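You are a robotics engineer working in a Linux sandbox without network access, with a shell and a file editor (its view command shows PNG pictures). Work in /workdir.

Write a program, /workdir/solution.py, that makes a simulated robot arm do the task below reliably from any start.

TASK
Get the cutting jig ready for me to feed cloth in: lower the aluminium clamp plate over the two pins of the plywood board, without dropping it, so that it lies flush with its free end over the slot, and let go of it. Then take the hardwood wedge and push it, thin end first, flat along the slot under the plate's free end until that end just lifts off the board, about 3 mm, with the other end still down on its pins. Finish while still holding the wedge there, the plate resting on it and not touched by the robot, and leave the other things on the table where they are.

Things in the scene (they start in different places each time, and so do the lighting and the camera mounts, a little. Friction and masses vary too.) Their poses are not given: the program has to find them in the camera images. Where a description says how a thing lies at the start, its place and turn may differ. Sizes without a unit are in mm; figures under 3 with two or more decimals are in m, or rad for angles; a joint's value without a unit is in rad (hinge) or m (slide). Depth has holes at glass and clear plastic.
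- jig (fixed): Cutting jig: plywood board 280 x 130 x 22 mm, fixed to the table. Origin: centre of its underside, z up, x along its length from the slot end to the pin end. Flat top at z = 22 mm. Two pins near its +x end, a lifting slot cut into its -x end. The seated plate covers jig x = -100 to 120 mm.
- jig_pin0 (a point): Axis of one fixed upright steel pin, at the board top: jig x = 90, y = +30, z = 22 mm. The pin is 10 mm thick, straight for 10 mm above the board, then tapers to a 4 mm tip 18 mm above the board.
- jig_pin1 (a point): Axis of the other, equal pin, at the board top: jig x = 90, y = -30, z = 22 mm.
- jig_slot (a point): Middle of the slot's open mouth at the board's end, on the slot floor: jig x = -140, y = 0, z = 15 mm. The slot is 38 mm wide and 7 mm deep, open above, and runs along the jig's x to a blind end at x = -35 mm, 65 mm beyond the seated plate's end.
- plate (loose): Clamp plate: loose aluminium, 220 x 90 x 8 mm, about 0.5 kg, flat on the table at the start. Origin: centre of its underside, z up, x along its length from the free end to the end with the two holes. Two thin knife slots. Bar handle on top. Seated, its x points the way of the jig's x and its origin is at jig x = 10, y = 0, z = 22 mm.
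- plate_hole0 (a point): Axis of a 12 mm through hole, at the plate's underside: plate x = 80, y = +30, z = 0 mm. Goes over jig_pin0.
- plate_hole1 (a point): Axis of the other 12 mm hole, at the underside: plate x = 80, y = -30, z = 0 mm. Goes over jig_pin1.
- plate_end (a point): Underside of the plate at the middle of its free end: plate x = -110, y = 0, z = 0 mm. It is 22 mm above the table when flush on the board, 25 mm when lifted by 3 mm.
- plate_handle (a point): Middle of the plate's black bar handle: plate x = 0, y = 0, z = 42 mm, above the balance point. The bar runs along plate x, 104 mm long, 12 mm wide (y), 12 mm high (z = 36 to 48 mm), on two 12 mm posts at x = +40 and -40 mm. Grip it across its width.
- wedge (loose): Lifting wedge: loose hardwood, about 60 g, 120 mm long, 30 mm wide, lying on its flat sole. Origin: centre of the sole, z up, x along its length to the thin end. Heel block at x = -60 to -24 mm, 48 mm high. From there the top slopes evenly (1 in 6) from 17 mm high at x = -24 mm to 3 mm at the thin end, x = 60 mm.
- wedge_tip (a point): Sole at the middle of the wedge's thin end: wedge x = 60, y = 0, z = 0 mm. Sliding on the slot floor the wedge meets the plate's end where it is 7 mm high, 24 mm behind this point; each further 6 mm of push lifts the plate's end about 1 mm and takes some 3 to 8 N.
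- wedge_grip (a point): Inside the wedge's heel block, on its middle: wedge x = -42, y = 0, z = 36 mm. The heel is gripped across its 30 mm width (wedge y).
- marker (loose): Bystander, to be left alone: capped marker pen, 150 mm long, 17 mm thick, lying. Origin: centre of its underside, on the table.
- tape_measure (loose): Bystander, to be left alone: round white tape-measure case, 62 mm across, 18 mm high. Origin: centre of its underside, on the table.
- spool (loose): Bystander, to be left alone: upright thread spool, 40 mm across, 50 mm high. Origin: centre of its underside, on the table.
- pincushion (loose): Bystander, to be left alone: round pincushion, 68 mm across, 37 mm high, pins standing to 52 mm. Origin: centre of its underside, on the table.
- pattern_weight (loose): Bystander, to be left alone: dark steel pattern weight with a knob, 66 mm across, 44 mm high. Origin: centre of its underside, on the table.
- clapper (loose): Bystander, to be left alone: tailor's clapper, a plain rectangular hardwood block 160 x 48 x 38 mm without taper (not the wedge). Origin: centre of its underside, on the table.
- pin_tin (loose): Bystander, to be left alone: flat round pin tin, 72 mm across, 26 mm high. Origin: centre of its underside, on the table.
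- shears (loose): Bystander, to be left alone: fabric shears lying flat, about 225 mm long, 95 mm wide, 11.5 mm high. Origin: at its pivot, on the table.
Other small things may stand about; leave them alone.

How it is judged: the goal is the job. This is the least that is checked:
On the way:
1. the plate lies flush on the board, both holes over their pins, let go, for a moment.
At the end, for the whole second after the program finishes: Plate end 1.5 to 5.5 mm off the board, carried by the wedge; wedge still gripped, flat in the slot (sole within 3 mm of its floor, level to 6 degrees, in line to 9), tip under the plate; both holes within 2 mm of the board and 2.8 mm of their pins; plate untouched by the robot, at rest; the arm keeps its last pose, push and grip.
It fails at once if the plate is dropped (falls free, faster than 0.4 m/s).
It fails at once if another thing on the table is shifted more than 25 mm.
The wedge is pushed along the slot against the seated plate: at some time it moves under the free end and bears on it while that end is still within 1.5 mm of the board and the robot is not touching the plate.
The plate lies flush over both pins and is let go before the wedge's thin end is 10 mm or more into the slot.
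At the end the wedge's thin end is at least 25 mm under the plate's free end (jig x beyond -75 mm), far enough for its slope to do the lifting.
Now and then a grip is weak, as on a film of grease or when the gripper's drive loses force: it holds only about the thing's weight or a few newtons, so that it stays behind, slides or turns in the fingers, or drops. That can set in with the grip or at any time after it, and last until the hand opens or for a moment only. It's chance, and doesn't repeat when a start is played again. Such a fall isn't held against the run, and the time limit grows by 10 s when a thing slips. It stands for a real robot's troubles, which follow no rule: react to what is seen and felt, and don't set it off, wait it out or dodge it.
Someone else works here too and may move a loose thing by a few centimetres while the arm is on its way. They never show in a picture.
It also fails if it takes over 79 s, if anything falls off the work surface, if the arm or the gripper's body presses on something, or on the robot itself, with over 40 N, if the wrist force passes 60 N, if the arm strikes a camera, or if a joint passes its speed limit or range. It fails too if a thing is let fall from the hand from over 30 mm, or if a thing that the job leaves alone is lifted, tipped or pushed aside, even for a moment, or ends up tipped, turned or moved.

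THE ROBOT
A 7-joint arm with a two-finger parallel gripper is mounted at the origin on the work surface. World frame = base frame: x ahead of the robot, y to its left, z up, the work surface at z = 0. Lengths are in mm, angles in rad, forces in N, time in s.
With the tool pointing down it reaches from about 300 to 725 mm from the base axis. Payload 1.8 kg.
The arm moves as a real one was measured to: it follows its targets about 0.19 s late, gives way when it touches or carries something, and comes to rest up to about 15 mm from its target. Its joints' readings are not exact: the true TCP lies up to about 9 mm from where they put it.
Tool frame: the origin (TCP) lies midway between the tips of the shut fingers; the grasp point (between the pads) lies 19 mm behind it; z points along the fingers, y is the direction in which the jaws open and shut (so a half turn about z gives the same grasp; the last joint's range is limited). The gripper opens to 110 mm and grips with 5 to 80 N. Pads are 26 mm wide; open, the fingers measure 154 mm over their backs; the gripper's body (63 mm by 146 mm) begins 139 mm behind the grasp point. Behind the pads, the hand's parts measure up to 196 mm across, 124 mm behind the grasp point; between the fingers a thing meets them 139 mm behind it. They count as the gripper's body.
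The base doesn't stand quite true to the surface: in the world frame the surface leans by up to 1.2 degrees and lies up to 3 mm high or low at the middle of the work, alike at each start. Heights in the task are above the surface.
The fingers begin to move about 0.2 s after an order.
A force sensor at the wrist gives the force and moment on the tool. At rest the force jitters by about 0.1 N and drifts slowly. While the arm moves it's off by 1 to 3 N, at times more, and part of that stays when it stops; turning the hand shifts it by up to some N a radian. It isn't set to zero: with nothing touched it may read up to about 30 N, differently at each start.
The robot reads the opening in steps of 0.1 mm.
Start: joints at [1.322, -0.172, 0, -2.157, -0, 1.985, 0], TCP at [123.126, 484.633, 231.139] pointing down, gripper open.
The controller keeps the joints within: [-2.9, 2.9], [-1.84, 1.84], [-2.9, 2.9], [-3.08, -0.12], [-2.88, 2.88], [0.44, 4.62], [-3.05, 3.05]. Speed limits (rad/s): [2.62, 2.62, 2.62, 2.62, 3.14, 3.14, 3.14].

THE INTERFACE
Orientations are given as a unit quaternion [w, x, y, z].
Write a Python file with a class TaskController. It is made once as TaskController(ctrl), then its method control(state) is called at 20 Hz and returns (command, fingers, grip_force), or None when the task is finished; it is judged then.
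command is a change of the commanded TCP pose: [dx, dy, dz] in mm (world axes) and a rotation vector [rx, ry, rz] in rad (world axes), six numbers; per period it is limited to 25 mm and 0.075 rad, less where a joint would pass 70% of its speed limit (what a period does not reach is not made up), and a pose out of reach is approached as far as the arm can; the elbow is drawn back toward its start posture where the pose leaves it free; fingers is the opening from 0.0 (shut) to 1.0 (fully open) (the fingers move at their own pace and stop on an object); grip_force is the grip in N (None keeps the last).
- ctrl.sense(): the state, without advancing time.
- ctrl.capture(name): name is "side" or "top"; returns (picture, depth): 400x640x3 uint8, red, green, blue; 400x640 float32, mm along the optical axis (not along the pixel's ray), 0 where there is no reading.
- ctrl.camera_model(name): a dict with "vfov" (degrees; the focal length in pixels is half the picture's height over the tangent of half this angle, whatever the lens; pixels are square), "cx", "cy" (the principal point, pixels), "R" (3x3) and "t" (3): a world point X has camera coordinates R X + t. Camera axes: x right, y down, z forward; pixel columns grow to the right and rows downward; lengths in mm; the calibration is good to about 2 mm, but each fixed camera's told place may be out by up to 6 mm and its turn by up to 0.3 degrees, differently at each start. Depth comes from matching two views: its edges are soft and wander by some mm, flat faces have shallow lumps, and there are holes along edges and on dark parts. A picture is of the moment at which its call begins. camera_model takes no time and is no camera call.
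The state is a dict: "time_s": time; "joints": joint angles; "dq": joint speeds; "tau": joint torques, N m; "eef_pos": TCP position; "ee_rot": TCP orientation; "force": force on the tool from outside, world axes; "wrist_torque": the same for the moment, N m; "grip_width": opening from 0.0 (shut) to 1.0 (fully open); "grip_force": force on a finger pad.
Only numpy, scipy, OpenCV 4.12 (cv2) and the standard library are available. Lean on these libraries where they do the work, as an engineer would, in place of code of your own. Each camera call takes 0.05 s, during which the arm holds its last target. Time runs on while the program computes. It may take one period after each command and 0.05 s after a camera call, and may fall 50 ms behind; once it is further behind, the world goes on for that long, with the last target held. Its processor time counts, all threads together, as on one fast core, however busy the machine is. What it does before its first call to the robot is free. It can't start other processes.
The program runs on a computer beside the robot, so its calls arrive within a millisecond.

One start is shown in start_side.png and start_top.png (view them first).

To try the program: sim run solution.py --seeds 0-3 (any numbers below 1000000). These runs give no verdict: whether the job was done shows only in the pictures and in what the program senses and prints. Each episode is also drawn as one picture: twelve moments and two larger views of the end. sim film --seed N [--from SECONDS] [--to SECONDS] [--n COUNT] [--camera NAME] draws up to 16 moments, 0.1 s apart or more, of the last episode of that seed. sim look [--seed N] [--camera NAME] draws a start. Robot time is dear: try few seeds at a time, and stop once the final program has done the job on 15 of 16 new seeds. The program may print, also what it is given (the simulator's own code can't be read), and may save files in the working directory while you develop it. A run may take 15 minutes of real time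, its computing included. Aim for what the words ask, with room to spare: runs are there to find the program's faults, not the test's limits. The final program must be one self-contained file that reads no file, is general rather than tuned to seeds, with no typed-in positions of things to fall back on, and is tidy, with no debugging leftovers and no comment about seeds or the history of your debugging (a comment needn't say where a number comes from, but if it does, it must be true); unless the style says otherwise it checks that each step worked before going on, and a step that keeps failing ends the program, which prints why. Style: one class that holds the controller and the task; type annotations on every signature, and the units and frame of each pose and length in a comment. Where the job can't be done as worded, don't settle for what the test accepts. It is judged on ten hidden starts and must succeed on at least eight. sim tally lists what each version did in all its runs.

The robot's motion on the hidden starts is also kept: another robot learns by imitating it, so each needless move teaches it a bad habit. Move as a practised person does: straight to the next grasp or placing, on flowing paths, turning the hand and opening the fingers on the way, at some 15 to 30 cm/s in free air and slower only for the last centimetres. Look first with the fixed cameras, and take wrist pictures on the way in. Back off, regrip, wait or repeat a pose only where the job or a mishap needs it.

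View /workdir/start_side.png

View /workdir/start_top.png

```bash
cd /workdir; ls -la; sim --help; sim run --help; sim film --help; sim look --help; nproc; python3 -c "import matplotlib; print('mpl')"; python3 --version
```

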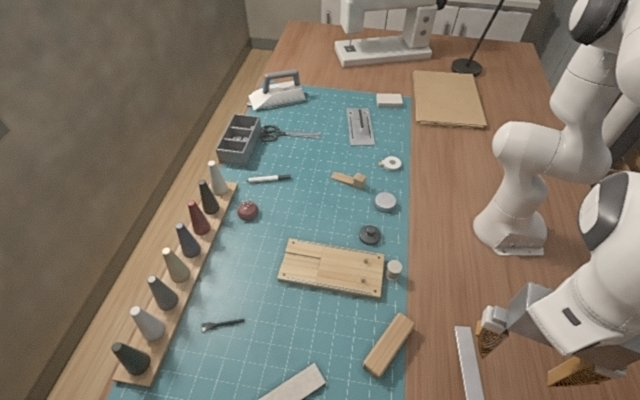

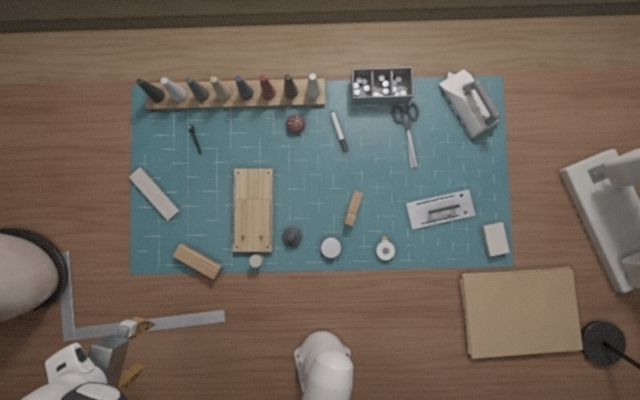

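```text
total 688
drwxr-xr-x  3 agent agent   4096 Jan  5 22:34 .
drwxr-xr-x 23 root  root    4096 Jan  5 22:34 ..
drwxr-xr-x  2 agent agent   4096 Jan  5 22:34 pics
-rw-r--r--  1 agent agent 354485 Jan  1  1970 start_side.png
-rw-r--r--  1 agent agent 335047 Jan  1  1970 start_top.png
usage: sim [-h] {run,look,film,tally} ...

positional arguments:
  {run,look,film,tally}

options:
  -h, --help            show this help message and exit
usage: sim run [-h] [--seeds SEEDS] [--film] program

positional arguments:
  program

options:
  -h, --help     show this help message and exit
  --seeds SEEDS
  --film
usage: sim film [-h] [--seed SEED] [--from START] [--to STOP] [--n N]
                [--camera CAMERA]

options:
  -h, --help       show this help message and exit
  --seed SEED
  --from START
  --to STOP
  --n N
  --camera CAMERA
usage: sim look [-h] [--seed SEED] [--camera CAMERA]

options:
  -h, --help       show this help message and exit
  --seed SEED
  --camera CAMERA
4
Python 3.13.15
Traceback (most recent call last):
  File "<string>", line 1, in <module>
    import matplotlib; print('mpl')
    ^^^^^^^^^^^^^^^^^
ModuleNotFoundError: No module named 'matplotlib'
```

```bash
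cd /workdir; mkdir -p data; cat > probe.py <<'E'
import numpy as np, pickle, os, time
class TaskController:
    def __init__(s, ctrl): s.c=ctrl
    def control(s, st):
        d={'st':st}
        for n in ('side','top'):
            d[n]=[s.c.capture(n) for _ in range(3)]
            d[n+'_m']=s.c.camera_model(n)
        f='data/p_%d.pkl'%time.time_ns()
        pickle.dump(d,open(f,'wb')); print(f); print(st); print(d['side_m'],d['top_m'])
        return None
E
time sim run probe.py --seeds 0-7; ls data pics
```

```text
seed 0: ran (1.6 s)
  peaks (forces smoothed over 0.04 s; joint_speed as a share of its limit): {'wrist_N': 0.06, 'joint_speed': 0.0}
  printed:
    data/p_1799188511500171746.pkl
    {'time_s': 0.0, 'joints': array([ 1.32198884e+00, -1.72566734e-01, -7.71325604e-04, -2.15581400e+00,
            6.41898052e-08,  1.98526104e+00,  1.92115737e-05]), 'dq': array([-0.00233648, -0.00141258, -0.00241192, -0.00073338,  0.0010872 ,
            0.00310432,  0.00047415]), 'tau': array([ 7.54544095e-02, -2.64507552e+01, -2.75207848e-02,  2.49529310e+01,
            7.69772507e-01,  2.59713951e+00, -8.99583269e-03]), 'eef_pos': array([123.62358683, 485.07872537, 232.0035932 ]), 'ee_rot': array([-6.70133475e-04,  7.89620873e-01,  6.13594214e-01,  7.54374604e-04]), 'force': array([  5.76749126,  11.19020026, -18.75028808]), 'wrist_torque': array([ 0.28956805, -0.36852321, -0.132592  ]), 'grip_force': 0.0, 'grip_width': 0.9995294117647058}
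    {'vfov': 57.57004060911109, 'cx': 327.3603177589353, 'cy': 192.5556989175238, 'R': array([[-0.98950255, -0.14333215,  0.01845541],
           [-0.11977935,  0.74196819, -0.65964847],
           [ 0.08085551, -0.65493442, -0.75134765]]), 't': array([ 522.42742976,  110.7157873 , 1125.93049145])} {'vfov': 58.830684038372766, 'cx': 315.92656571318014, 'cy': 199.22696916269368, 'R': array([[-0.00732902, -0.99989389,  0.01258973],
           [-0.99676925,  0.00629794, -0.08007124],
           [ 0.07998345, -0.0131359 , -0.99670963]]), 't': array([ -15.59091208,  533.93196788, 1151.94962754])}
seed 1: ran (1.6 s)
  peaks (forces smoothed over 0.04 s; joint_speed as a share of its limit): {'wrist_N': 0.06, 'joint_speed': 0.0}
  printed:
    data/p_1799188511403639557.pkl
    {'time_s': 0.0, 'joints': array([ 1.32200124e+00, -1.72555367e-01, -7.88622739e-04, -2.15582635e+00,
            3.56789484e-06,  1.98529385e+00, -5.30393130e-06]), 'dq': array([-0.00196483, -0.00046872,  0.00243699,  0.00146529,  0.00140623,
            0.00117516,  0.00120228]), 'tau': array([ 7.63672821e-02, -2.64439625e+01, -2.42553155e-02,  2.49610169e+01,
            7.75823304e-01,  2.59974836e+00, -9.10218715e-03]), 'eef_pos': array([123.6258207 , 485.08332341, 231.99496558]), 'ee_rot': array([-6.75347656e-04,  7.89615204e-01,  6.13601501e-01,  7.56080985e-04]), 'force': array([  1.69543765, -10.59302238,  -4.83299388]), 'wrist_torque': array([-0.12295748,  0.02446172, -0.11157321]), 'grip_force': 0.0, 'grip_width': 0.9995294117647058}
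    {'vfov': 57.57004060911109, 'cx': 327.3603177589353, 'cy': 192.5556989175238, 'R': array([[-0.99422071, -0.10690392, -0.00983561],
           [-0.07434821,  0.75173507, -0.65526081],
           [ 0.07744372, -0.65074261, -0.75533868]]), 't': array([ 524.92655184,   78.07846215, 1148.22769919])} {'vfov': 58.830684038372766, 'cx': 315.92656571318014, 'cy': 199.22696916269368, 'R': array([[-0.02011018, -0.99976619,  0.00794598],
           [-0.99576746,  0.01931559, -0.0898559 ],
           [ 0.08968141, -0.00971937, -0.99592308]]), 't': array([   5.83687516,  529.50182227, 1169.34034772])}
seed 2: ran (1.6 s)
  peaks (forces smoothed over 0.04 s; joint_speed as a share of its limit): {'wrist_N': 0.06, 'joint_speed': 0.0}
  printed:
    data/p_1799188511491101790.pkl
    {'time_s': 0.0, 'joints': array([ 1.32201794e+00, -1.72554943e-01, -7.80645608e-04, -2.15581516e+00,
           -9.92630990e-06,  1.98530380e+00,  2.96194946e-06]), 'dq': array([ 0.00178936,  0.00054532,  0.00121601, -0.00258624,  0.00109248,
           -0.00012164,  0.00041666]), 'tau': array([ 7.53318677e-02, -2.64501974e+01, -3.44074520e-02,  2.49528569e+01,
            7.71633423e-01,  2.59760052e+00, -1.63431460e-02]), 'eef_pos': array([123.619774  , 485.09331931, 232.00093472]), 'ee_rot': array([-6.76296587e-04,  7.89608535e-01,  6.13610066e-01,  7.68460460e-04]), 'force': array([ -0.43028094,  -4.09820009, -16.07105167]), 'wrist_torque': array([ 0.11621693,  0.23517737, -0.0642648 ]), 'grip_force': 0.0, 'grip_width': 0.9995294117647058}
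    {'vfov': 57.57004060911109, 'cx': 327.3603177589353, 'cy': 192.5556989175238, 'R': array([[-0.98855805, -0.15074188,  0.00546597],
           [-0.11723484,  0.74500928, -0.65667128],
           [ 0.09491566, -0.64979848, -0.75415712]]), 't': array([ 537.83759625,  113.94466916, 1158.20153256])} {'vfov': 58.830684038372766, 'cx': 315.92656571318014, 'cy': 199.22696916269368, 'R': array([[ 0.0146668 , -0.99922934,  0.03640905],
           [-0.99625704, -0.01770602, -0.08460733],
           [ 0.08518679, -0.03503185, -0.99574895]]), 't': array([ -26.71741886,  535.73901659, 1175.90262636])}
seed 3: ran (1.6 s)
  peaks (forces smoothed over 0.04 s; joint_speed as a share of its limit): {'wrist_N': 0.06, 'joint_speed': 0.0}
  printed:
    data/p_1799188511534171791.pkl
    {'time_s': 0.0, 'joints': array([ 1.32200591e+00, -1.72557174e-01, -7.93033686e-04, -2.15581657e+00,
            2.02610643e-05,  1.98528732e+00,  6.87297936e-06]), 'dq': array([ 4.62715027e-04,  1.04691930e-03, -8.08629086e-04, -1.99448920e-03,
           -1.38835738e-04, -2.30040317e-03,  8.52233205e-05]), 'tau': array([ 8.22281671e-02, -2.64472967e+01, -3.08610899e-02,  2.49466535e+01,
            7.71456826e-01,  2.60154314e+00, -7.68453429e-03]), 'eef_pos': array([123.62152152, 485.08656388, 231.99992234]), 'ee_rot': array([-6.83236664e-04,  7.89620897e-01,  6.13594170e-01,  7.53148065e-04]), 'force': array([ 5.25905817, -0.06024109,  0.41476851]), 'wrist_torque': array([ 0.00016173, -0.07216523, -0.04326004]), 'grip_force': 0.0, 'grip_width': 0.9995294117647058}
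    {'vfov': 57.57004060911109, 'cx': 327.3603177589353, 'cy': 192.5556989175238, 'R': array([[-0.99048352, -0.13721938,  0.01064125],
           [-0.10751935,  0.72319555, -0.68222268],
           [ 0.08591847, -0.67687446, -0.73106701]]), 't': array([ 508.51246952,  120.4551745 , 1139.56021259])} {'vfov': 58.830684038372766, 'cx': 315.92656571318014, 'cy': 199.22696916269368, 'R': array([[ 2.33891478e-02, -9.99725069e-01,  1.65357099e-03],
           [-9.98218326e-01, -2.34446501e-02, -5.48682283e-02],
           [ 5.48919107e-02, -3.67303765e-04, -9.98492235e-01]]), 't': array([  -5.27603198,  513.20248309, 1191.88306821])}
seed 4: ran (1.6 s)
  peaks (forces smoothed over 0.04 s; joint_speed as a share of its limit): {'wrist_N': 0.06, 'joint_speed': 0.0}
  printed:
    data/p_1799188516273367580.pkl
    {'time_s': 0.0, 'joints': array([ 1.32200416e+00, -1.72554845e-01, -7.84148014e-04, -2.15580663e+00,
            6.15516253e-06,  1.98528647e+00, -2.00423086e-05]), 'dq': array([-5.29784036e-04, -1.48862210e-03, -1.47386515e-03, -1.33983672e-04,
            8.35916604e-04, -1.26311205e-03,  7.86336912e-05]), 'tau': array([ 7.77695242e-02, -2.64556947e+01, -3.33433407e-02,  2.49541026e+01,
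            7.68366771e-01,  2.60654289e+00, -1.79886620e-02]), 'eef_pos': array([123.62306042, 485.09000204, 232.00339108]), 'ee_rot': array([-6.79603888e-04,  7.89608747e-01,  6.13609800e-01,  7.60260095e-04]), 'force': array([-13.04427463,  -1.05543273,  -3.96613975]), 'wrist_torque': array([ 0.01935995,  0.40534971, -0.13688111]), 'grip_force': 0.0, 'grip_width': 0.9995294117647058}
    {'vfov': 57.57004060911109, 'cx': 327.3603177589353, 'cy': 192.5556989175238, 'R': array([[-0.99657485, -0.08225587,  0.00851649],
           [-0.06822894,  0.75967204, -0.64671725],
           [ 0.04672656, -0.64508322, -0.76268229]]), 't': array([ 503.93109363,   92.72462489, 1157.40538063])} {'vfov': 58.830684038372766, 'cx': 315.92656571318014, 'cy': 199.22696916269368, 'R': array([[ 0.01200108, -0.99991832, -0.00439714],
           [-0.99559386, -0.01153996, -0.09305753],
           [ 0.09299918,  0.00549456, -0.99565102]]), 't': array([  -5.83110217,  534.7626728 , 1170.98314903])}
seed 5: ran (1.6 s)
  peaks (forces smoothed over 0.04 s; joint_speed as a share of its limit): {'wrist_N': 0.06, 'joint_speed': 0.0}
  printed:
    data/p_1799188516231818491.pkl
    {'time_s': 0.0, 'joints': array([ 1.32200684e+00, -1.72567996e-01, -7.87373071e-04, -2.15583548e+00,
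            8.51131647e-06,  1.98527089e+00, -2.37989113e-05]), 'dq': array([-0.00104154, -0.00261289,  0.00046578, -0.000773  ,  0.00098144,
           -0.00395946, -0.00139491]), 'tau': array([ 8.06027171e-02, -2.64573445e+01, -2.71177792e-02,  2.49435269e+01,
            7.67141023e-01,  2.59591358e+00, -6.22385931e-03]), 'eef_pos': array([123.61854743, 485.0742229 , 231.99492493]), 'ee_rot': array([-6.71076093e-04,  7.89608050e-01,  6.13610723e-01,  7.47071654e-04]), 'force': array([  2.60439595, -13.1778177 ,  -2.56086111]), 'wrist_torque': array([-0.75932825, -0.25654998,  0.56133013]), 'grip_force': 0.0, 'grip_width': 0.9995294117647058}
    {'vfov': 57.57004060911109, 'cx': 327.3603177589353, 'cy': 192.5556989175238, 'R': array([[-0.99296753, -0.11750269, -0.01444337],
           [-0.07813861,  0.7421418 , -0.66567252],
           [ 0.08893734, -0.65986261, -0.7461042 ]]), 't': array([ 519.3822762 ,  101.27071651, 1144.93236152])} {'vfov': 58.830684038372766, 'cx': 315.92656571318014, 'cy': 199.22696916269368, 'R': array([[-0.01612871, -0.99947808,  0.02798974],
           [-0.99704797,  0.01397521, -0.07549866],
           [ 0.07506809, -0.02912481, -0.99675299]]), 't': array([  -7.98553441,  521.72526101, 1167.19184637])}
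seed 6: ran (1.6 s)
  peaks (forces smoothed over 0.04 s; joint_speed as a share of its limit): {'wrist_N': 0.06, 'joint_speed': 0.0}
  printed:
    data/p_1799188516835346472.pkl
    {'time_s': 0.0, 'joints': array([ 1.32198772e+00, -1.72570034e-01, -7.87821061e-04, -2.15582189e+00,
           -1.40482211e-05,  1.98530166e+00, -2.33909967e-06]), 'dq': array([ 3.72588154e-04, -1.68758355e-03, -1.11810779e-03,  5.40065588e-05,
            3.78447315e-04, -1.41838806e-03,  3.19319928e-04]), 'tau': array([ 8.35300121e-02, -2.64443145e+01, -2.72308978e-02,  2.49541495e+01,
            7.64139529e-01,  2.60108234e+00, -1.38446754e-02]), 'eef_pos': array([123.63835151, 485.08642624, 232.00511124]), 'ee_rot': array([-6.77188945e-04,  7.89617836e-01,  6.13598092e-01,  7.71706570e-04]), 'force': array([-5.8846571 , 14.85801043,  1.66265424]), 'wrist_torque': array([0.39993823, 0.14204832, 0.14676336]), 'grip_force': 0.0, 'grip_width': 0.9995294117647058}
    {'vfov': 57.57004060911109, 'cx': 327.3603177589353, 'cy': 192.5556989175238, 'R': array([[-0.99238146, -0.12175367,  0.01884362],
           [-0.10314981,  0.73744017, -0.66748941],
           [ 0.06737324, -0.66434783, -0.74438082]]), 't': array([ 507.60746671,  122.19865087, 1142.7085967 ])} {'vfov': 58.830684038372766, 'cx': 315.92656571318014, 'cy': 199.22696916269368, 'R': array([[ 0.01274692, -0.99983412,  0.01300961],
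           [-0.99788291, -0.0135497 , -0.06360893],
           [ 0.06377466, -0.01217125, -0.9978901 ]]), 't': array([ -28.79191139,  535.22809898, 1173.67522864])}
seed 7: ran (1.6 s)
  peaks (forces smoothed over 0.04 s; joint_speed as a share of its limit): {'wrist_N': 0.06, 'joint_speed': 0.0}
  printed:
    data/p_1799188516360720653.pkl
    {'time_s': 0.0, 'joints': array([ 1.32199227e+00, -1.72554422e-01, -7.90463772e-04, -2.15584025e+00,
            6.25514752e-06,  1.98527490e+00, -2.99105127e-06]), 'dq': array([ 0.00032009, -0.00013691,  0.00177859, -0.00218995,  0.00079772,
            0.00024029, -0.00087311]), 'tau': array([ 8.93922314e-02, -2.64549074e+01, -3.85281052e-02,  2.49604354e+01,
            7.67867337e-01,  2.58983673e+00, -8.49658808e-03]), 'eef_pos': array([123.62716603, 485.06995801, 231.9862302 ]), 'ee_rot': array([-6.66073175e-04,  7.89619566e-01,  6.13595915e-01,  7.41890643e-04]), 'force': array([  3.11605044, -10.44125267,   1.16867384]), 'wrist_torque': array([-0.22945107, -0.0607413 ,  0.03861109]), 'grip_force': 0.0, 'grip_width': 0.9995294117647058}
    {'vfov': 57.57004060911109, 'cx': 327.3603177589353, 'cy': 192.5556989175238, 'R': array([[-0.99361744, -0.11187805, -0.01441155],
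           [-0.07707725,  0.76665182, -0.63741986],
           [ 0.08236193, -0.63224068, -0.77038187]]), 't': array([ 512.73484575,   68.49742556, 1140.78248448])} {'vfov': 58.830684038372766, 'cx': 315.92656571318014, 'cy': 199.22696916269368, 'R': array([[ 0.02979351, -0.99954982, -0.00353731],
           [-0.99528093, -0.02933894, -0.0924938 ],
           [ 0.09234838,  0.00627633, -0.99570698]]), 't': array([ -10.87970539,  527.84916828, 1152.39374337])}
8 run
data:
p_1799188511403639557.pkl
p_1799188511491101790.pkl
p_1799188511500171746.pkl
p_1799188511534171791.pkl
p_1799188516231818491.pkl
p_1799188516273367580.pkl
p_1799188516360720653.pkl
p_1799188516835346472.pkl

pics:

real	0m10.459s
user	0m0.021s
sys	0m0.004s
```

```bash
cd /workdir/data; i=0; for f in 511500171746 511403639557 511491101790 511534171791 516273367580 516231818491 516835346472 516360720653; do mv p_1799188$f.pkl s$i.pkl; i=$((i+1)); done; cd ..
cat > v.py <<'E'
import numpy as np, pickle, cv2
def cloud(dep,m):
    f=200/np.tan(np.radians(m['vfov'])/2)
    v,u=np.mgrid[:400,:640]
    P=np.stack([(u-m['cx'])/f*dep,(v-m['cy'])/f*dep,dep],-1)
    return (P-m['t'])@m['R']
def proj(X,m):
    f=200/np.tan(np.radians(m['vfov'])/2)
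    c=X@m['R'].T+m['t']
    return np.stack([c[...,0]/c[...,2]*f+m['cx'],c[...,1]/c[...,2]*f+m['cy']],-1)
def plane(P,dep):
    k=(dep>0)&(P[...,0]>280)&(P[...,0]<800)&(abs(P[...,1])<500)&(abs(P[...,2])<25)
    Q=P[k];A=np.c_[Q[:,0]-500,Q[:,1],np.ones(len(Q))];w=np.ones(len(Q),bool)
    for th in (10,6,4,3,3):
        c=np.linalg.lstsq(A[w],Q[w,2],rcond=None)[0];r=Q[:,2]-A@c;w=abs(r)<th
    return c,r[w].std()
if __name__=='__main__':
    ims=[]
    for s in range(8):
        d=pickle.load(open(f'data/s{s}.pkl','rb'))
        ims.append(cv2.resize(d['top'][0][0][50:310,110:530],None,fx=2,fy=2,interpolation=cv2.INTER_CUBIC))
        for n in('top','side'):
            P=cloud(d[n][0][1],d[n+'_m']);c,sd=plane(P,d[n][0][1])
            a,b=d[n][0][1],d[n][1][1];k=(a>0)&(b>0)
            print(s,n,c.round(4),sd,np.median(abs(a-b)[k]),(d[n][0][0].astype(float)-d[n][1][0]).std(), -d[n+'_m']['R'].T@d[n+'_m']['t'])
            if s==0:
                h=P[...,2]-(c[0]*(P[...,0]-500)+c[1]*P[...,1]+c[2])
                im=cv2.applyColorMap(np.clip((h+5)*4.5,0,255).astype(np.uint8),cv2.COLORMAP_TURBO);im[a==0]=0
                sl=np.s_[60:300,120:520] if n=='top' else np.s_[80:320,120:520]
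                cv2.imwrite(f'pics/h_{n}.png',cv2.resize(np.vstack([im[sl],d[n][0][0][sl][...,::-1]]),None,fx=3.5,fy=3.5,interpolation=cv2.INTER_NEAREST))
    cv2.imwrite('pics/all.png',np.vstack([np.hstack(ims[i:i+2]) for i in range(0,8,2)])[...,::-1])
E
python3 v.py
```

View /workdir/pics/all.png

View /workdir/pics/h_top.png

View /workdir/pics/h_side.png

```text
0 top [-0.0039 -0.0093 -2.1775] 1.6309009008226496 2.89917 2.8873492901138818 [ 439.95579267   -3.82003662 1191.10817102]
0 side [-0.0082 -0.0084 -4.8651] 1.5928407236730018 3.2177734 2.2898988660928947 [439.16705826 730.14368833 909.35711677]
1 top [-4.6000e-03 -6.2000e-03 -4.6672e+00] 1.6262876479923736 3.010498 2.780609839477656 [ 422.50996998    6.97312501 1212.10552283]
1 side [-3.9000e-03 -1.3000e-02 -7.9139e+00] 1.5993134629237964 2.9040527 3.287109315365408 [438.7748169  744.62307495 923.62552832]
2 top [ 3.0000e-04 -9.9000e-03 -2.5338e+00] 1.6315433951156533 3.0443115 3.0079077724765115 [ 433.95426291   23.98302769 1217.20401459]
2 side [ 7.0000e-04 -9.0000e-03 -5.0323e+00] 1.610030870926409 3.4366455 2.307970983400714 [435.11049953 748.78240625 945.35031543]
3 top [-1.7000e-03 -1.4700e-02  5.4093e+00] 1.6328862049829116 2.9345703 2.8585375045520314 [ 446.98678641    7.19505436 1218.25322385]
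3 side [-0.0031 -0.0177  3.0361] 1.5975565818752566 2.9801025 2.3076989342035517 [418.71521192 754.00432675 909.86092639]
4 top [-5.6000e-03 -1.0500e-02 -9.5335e+00] 1.643594389839219 3.0495605 2.8847771216033116 [ 423.57593379   -6.0935208  1215.62862363]
4 side [-5.20000e-03 -8.50000e-03 -1.18344e+01] 1.6052630175253908 3.2254028 2.4034405842133912 [454.4499927  717.63377642 938.40747299]
5 top [-5.1000e-03 -1.0600e-02 -7.2965e+00] 1.6330153379771462 2.9665527 3.0666517887028237 [ 432.43745128   18.72165161 1203.0150346 ]
5 side [-2.5000e-03 -8.2000e-03 -2.7834e+00] 1.6199907463375927 3.131958 2.285248024771539 [421.81565005 741.36964014 929.15361128]
6 top [-1.900e-03 -1.460e-02  5.392e+00] 1.6171309882015759 2.9350586 3.0112159586691307 [ 459.61124572   -7.24985892 1205.61875266]
6 side [ 1.9000e-03 -1.2100e-02 -5.7151e+00] 1.602063137497518 2.924469 2.5943777495788267 [439.357023   730.84485808 922.61150398]
7 top [ 4.0000e-04 -1.1700e-02  6.0607e+00] 1.6202459184839795 2.8902588 2.776639139111776 [ 419.26065331   -2.62107262 1196.23078324]
7 side [-2.7000e-03 -1.1500e-02 -2.7839e+00] 1.5957399968077342 3.0961914 2.2959022328451044 [420.78483388 726.09919548 929.88906766]
```

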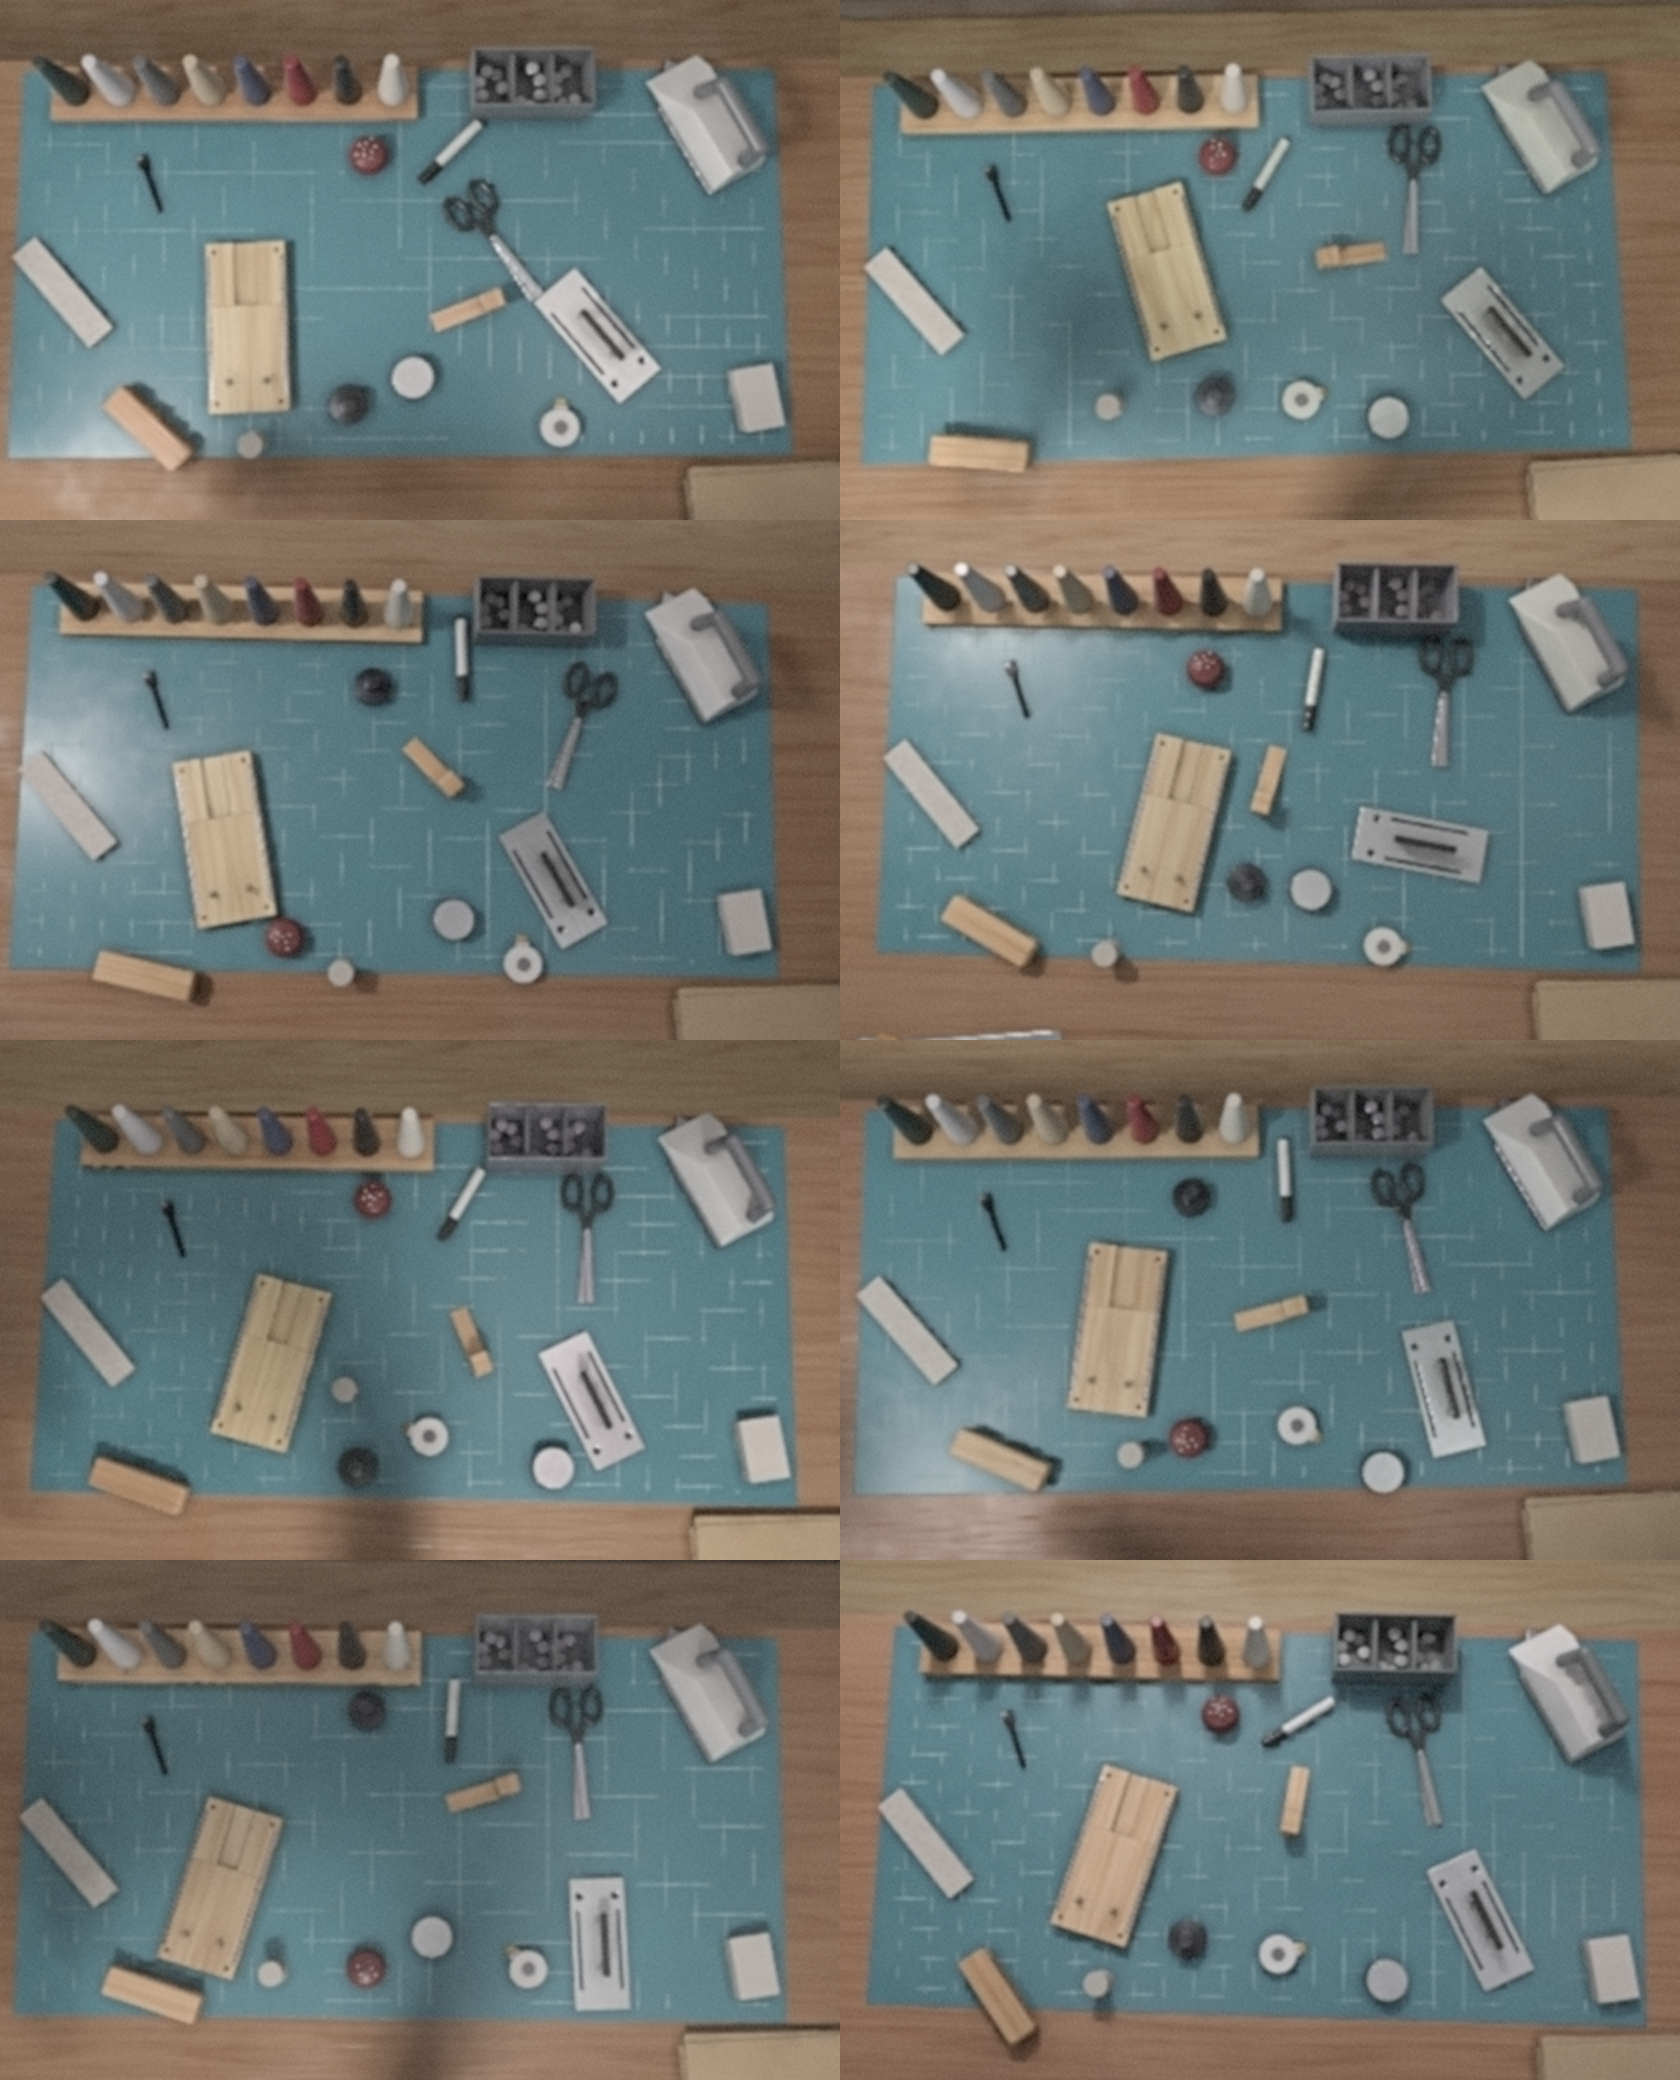

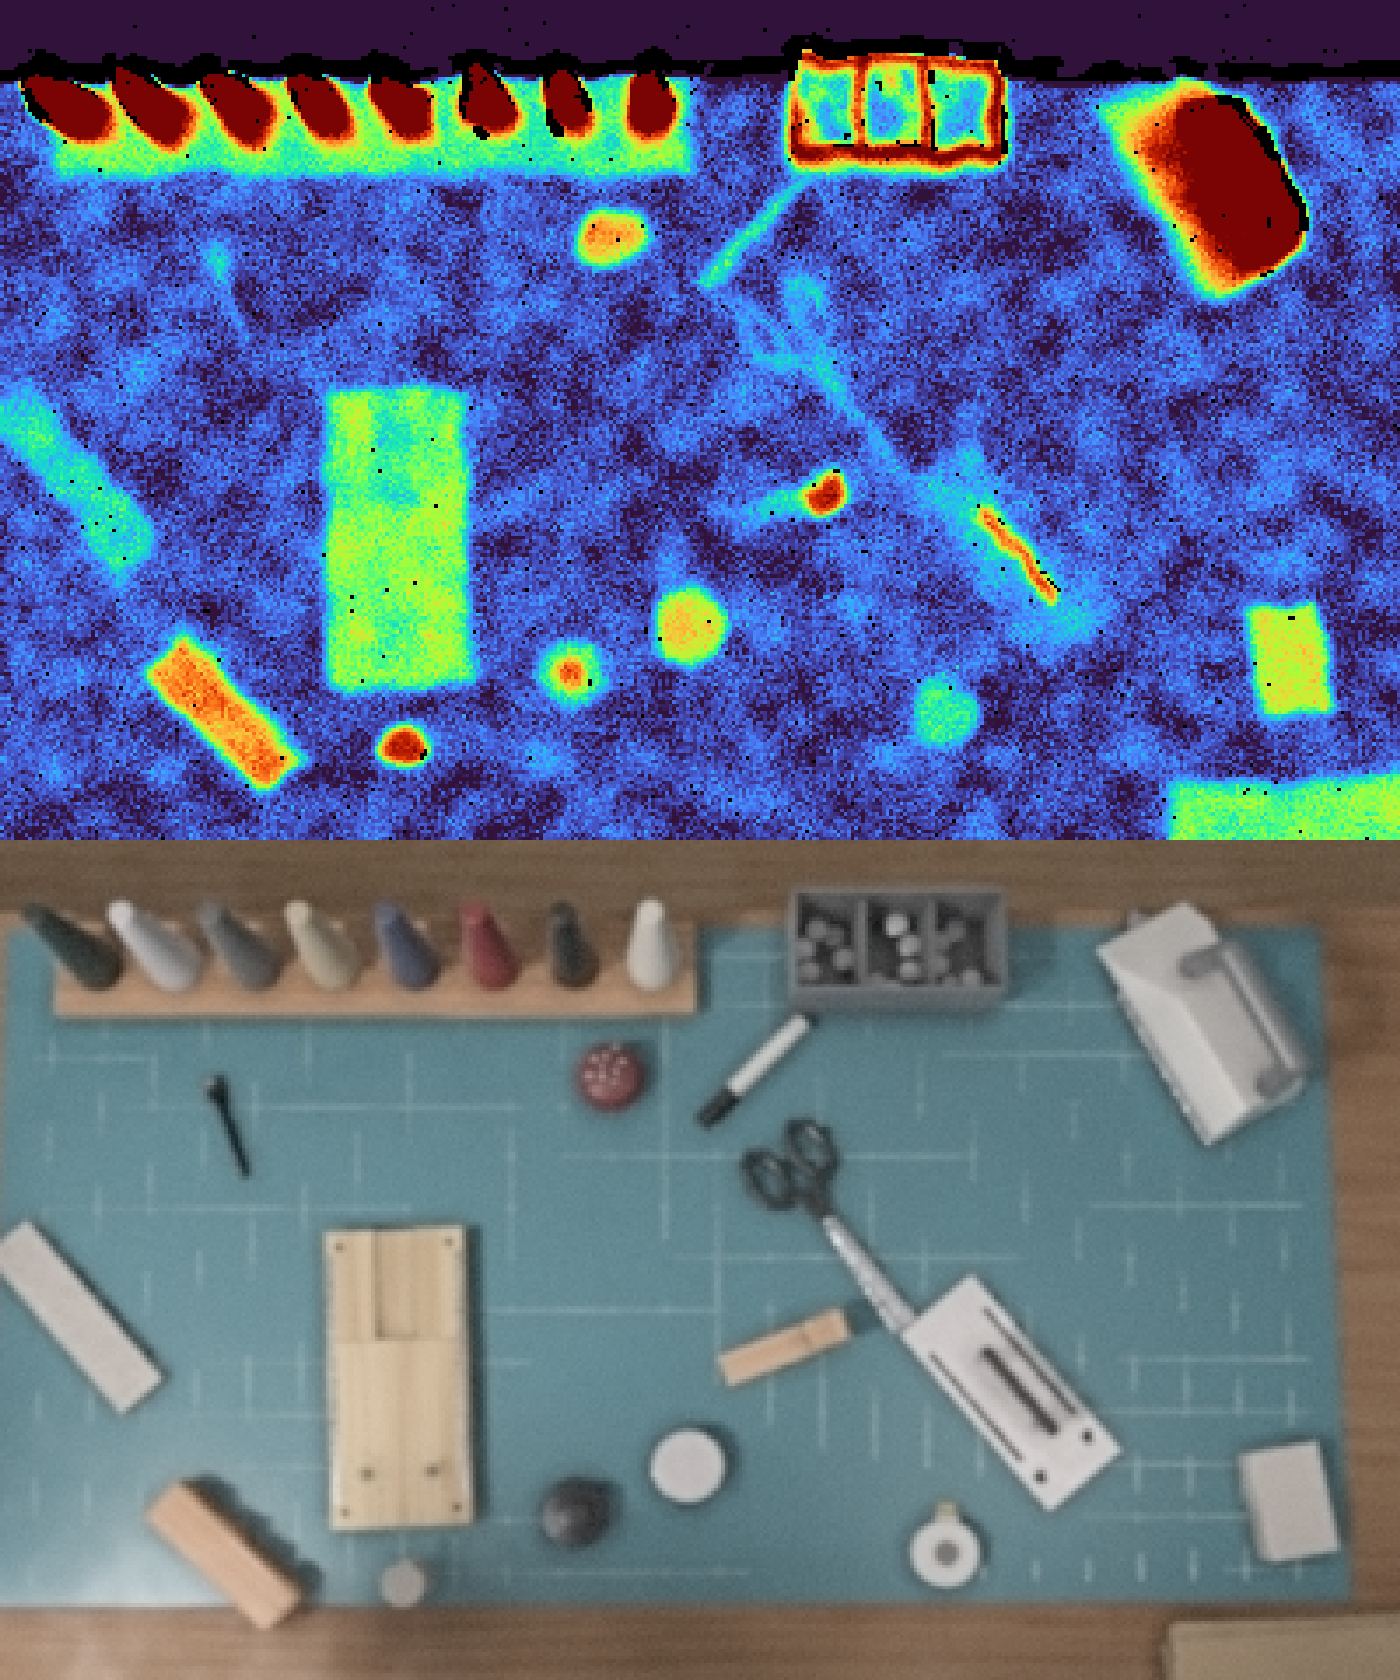

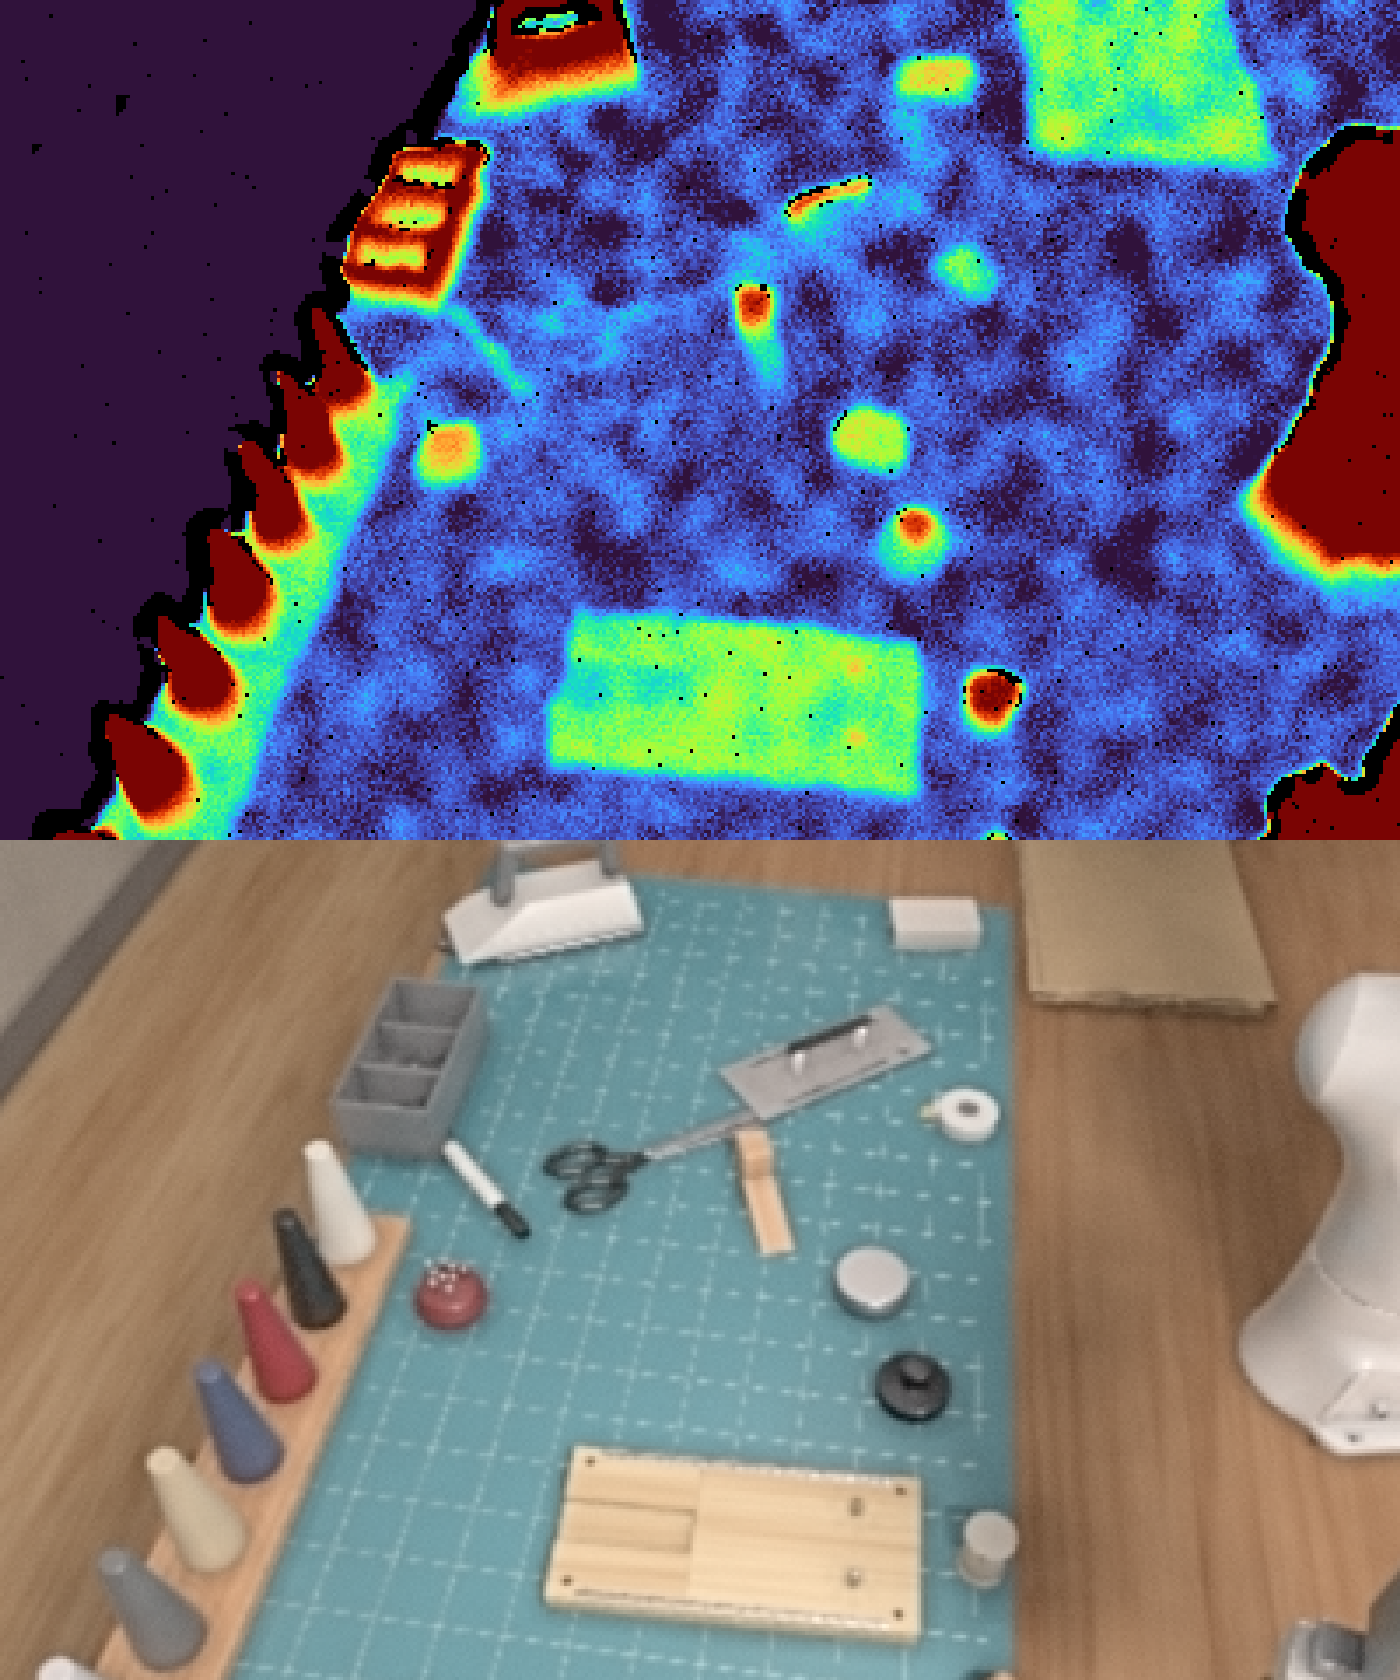

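```bash
cd /workdir; cat > v2.py <<'E'
from v import *
rows=[]
for s,n,sl in ((2,'top',np.s_[150:270,180:420]),(2,'side',np.s_[95:215,240:480]),(2,'side',np.s_[210:330,240:480])):
    d=pickle.load(open(f'data/s{s}.pkl','rb'));im=d[n][0][0][sl];f=im.astype(float)
    c=(f[...,0]-f[...,2])/(f.sum(-1)+1)*3
    c=np.clip(128+c*250,0,255).astype(np.uint8)
    rows.append(np.hstack([im[...,::-1],np.dstack([c]*3)]))
cv2.imwrite('pics/z.png',cv2.resize(np.vstack(rows),None,fx=4,fy=4,interpolation=cv2.INTER_NEAREST))
d=pickle.load(open('data/s0.pkl','rb'));im=np.mean([x[0] for x in d['top']],0)
print(im[215:225,207:218].mean(0).round().T);print(im[215:225,249:262].mean(0).round().T)
# straightness of mat edge
for n in('top','side'):
    im=np.mean([x[0] for x in d[n]],0);c=im[...,0]-im[...,2]
    if n=='top': t=np.arange(250,500);g=np.diff(c[268:290,t],axis=0)
    else: t=np.arange(110,300);g=np.diff(c[t,402:420].T,axis=0)
    k=g.argmax(0).clip(2,len(g)-3);i=np.arange(len(t));p=sum((k+j)*g[k+j,i] for j in range(-2,3))/sum(g[k+j,i] for j in range(-2,3))
    r=p-np.polyval(np.polyfit(t,p,1),t);print(n,[round(float(np.median(x)),2) for x in np.array_split(r,10)])
E
python3 v2.py
```

View /workdir/pics/z.png

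```text
[[123. 121. 118. 116. 115. 124. 153. 176. 183. 199. 213.]
 [154. 151. 147. 143. 137. 140. 161. 176. 177. 188. 198.]
 [160. 157. 153. 147. 140. 139. 157. 167. 163. 169. 175.]]
[[195. 193. 189. 174. 140.  95.  61.  53.  56.  74.  96. 107. 108.]
 [174. 175. 175. 163. 134.  95.  68.  66.  75.  98. 124. 138. 140.]
 [150. 153. 158. 150. 125.  89.  65.  66.  78. 103. 130. 144. 148.]]
top [0.24, 0.33, -0.22, -0.19, -0.12, 0.03, 0.04, 0.1, 0.16, 0.18]
side [0.23, 0.16, 0.11, -0.07, -0.17, -0.35, -0.35, -0.43, 0.23, 0.4]
```

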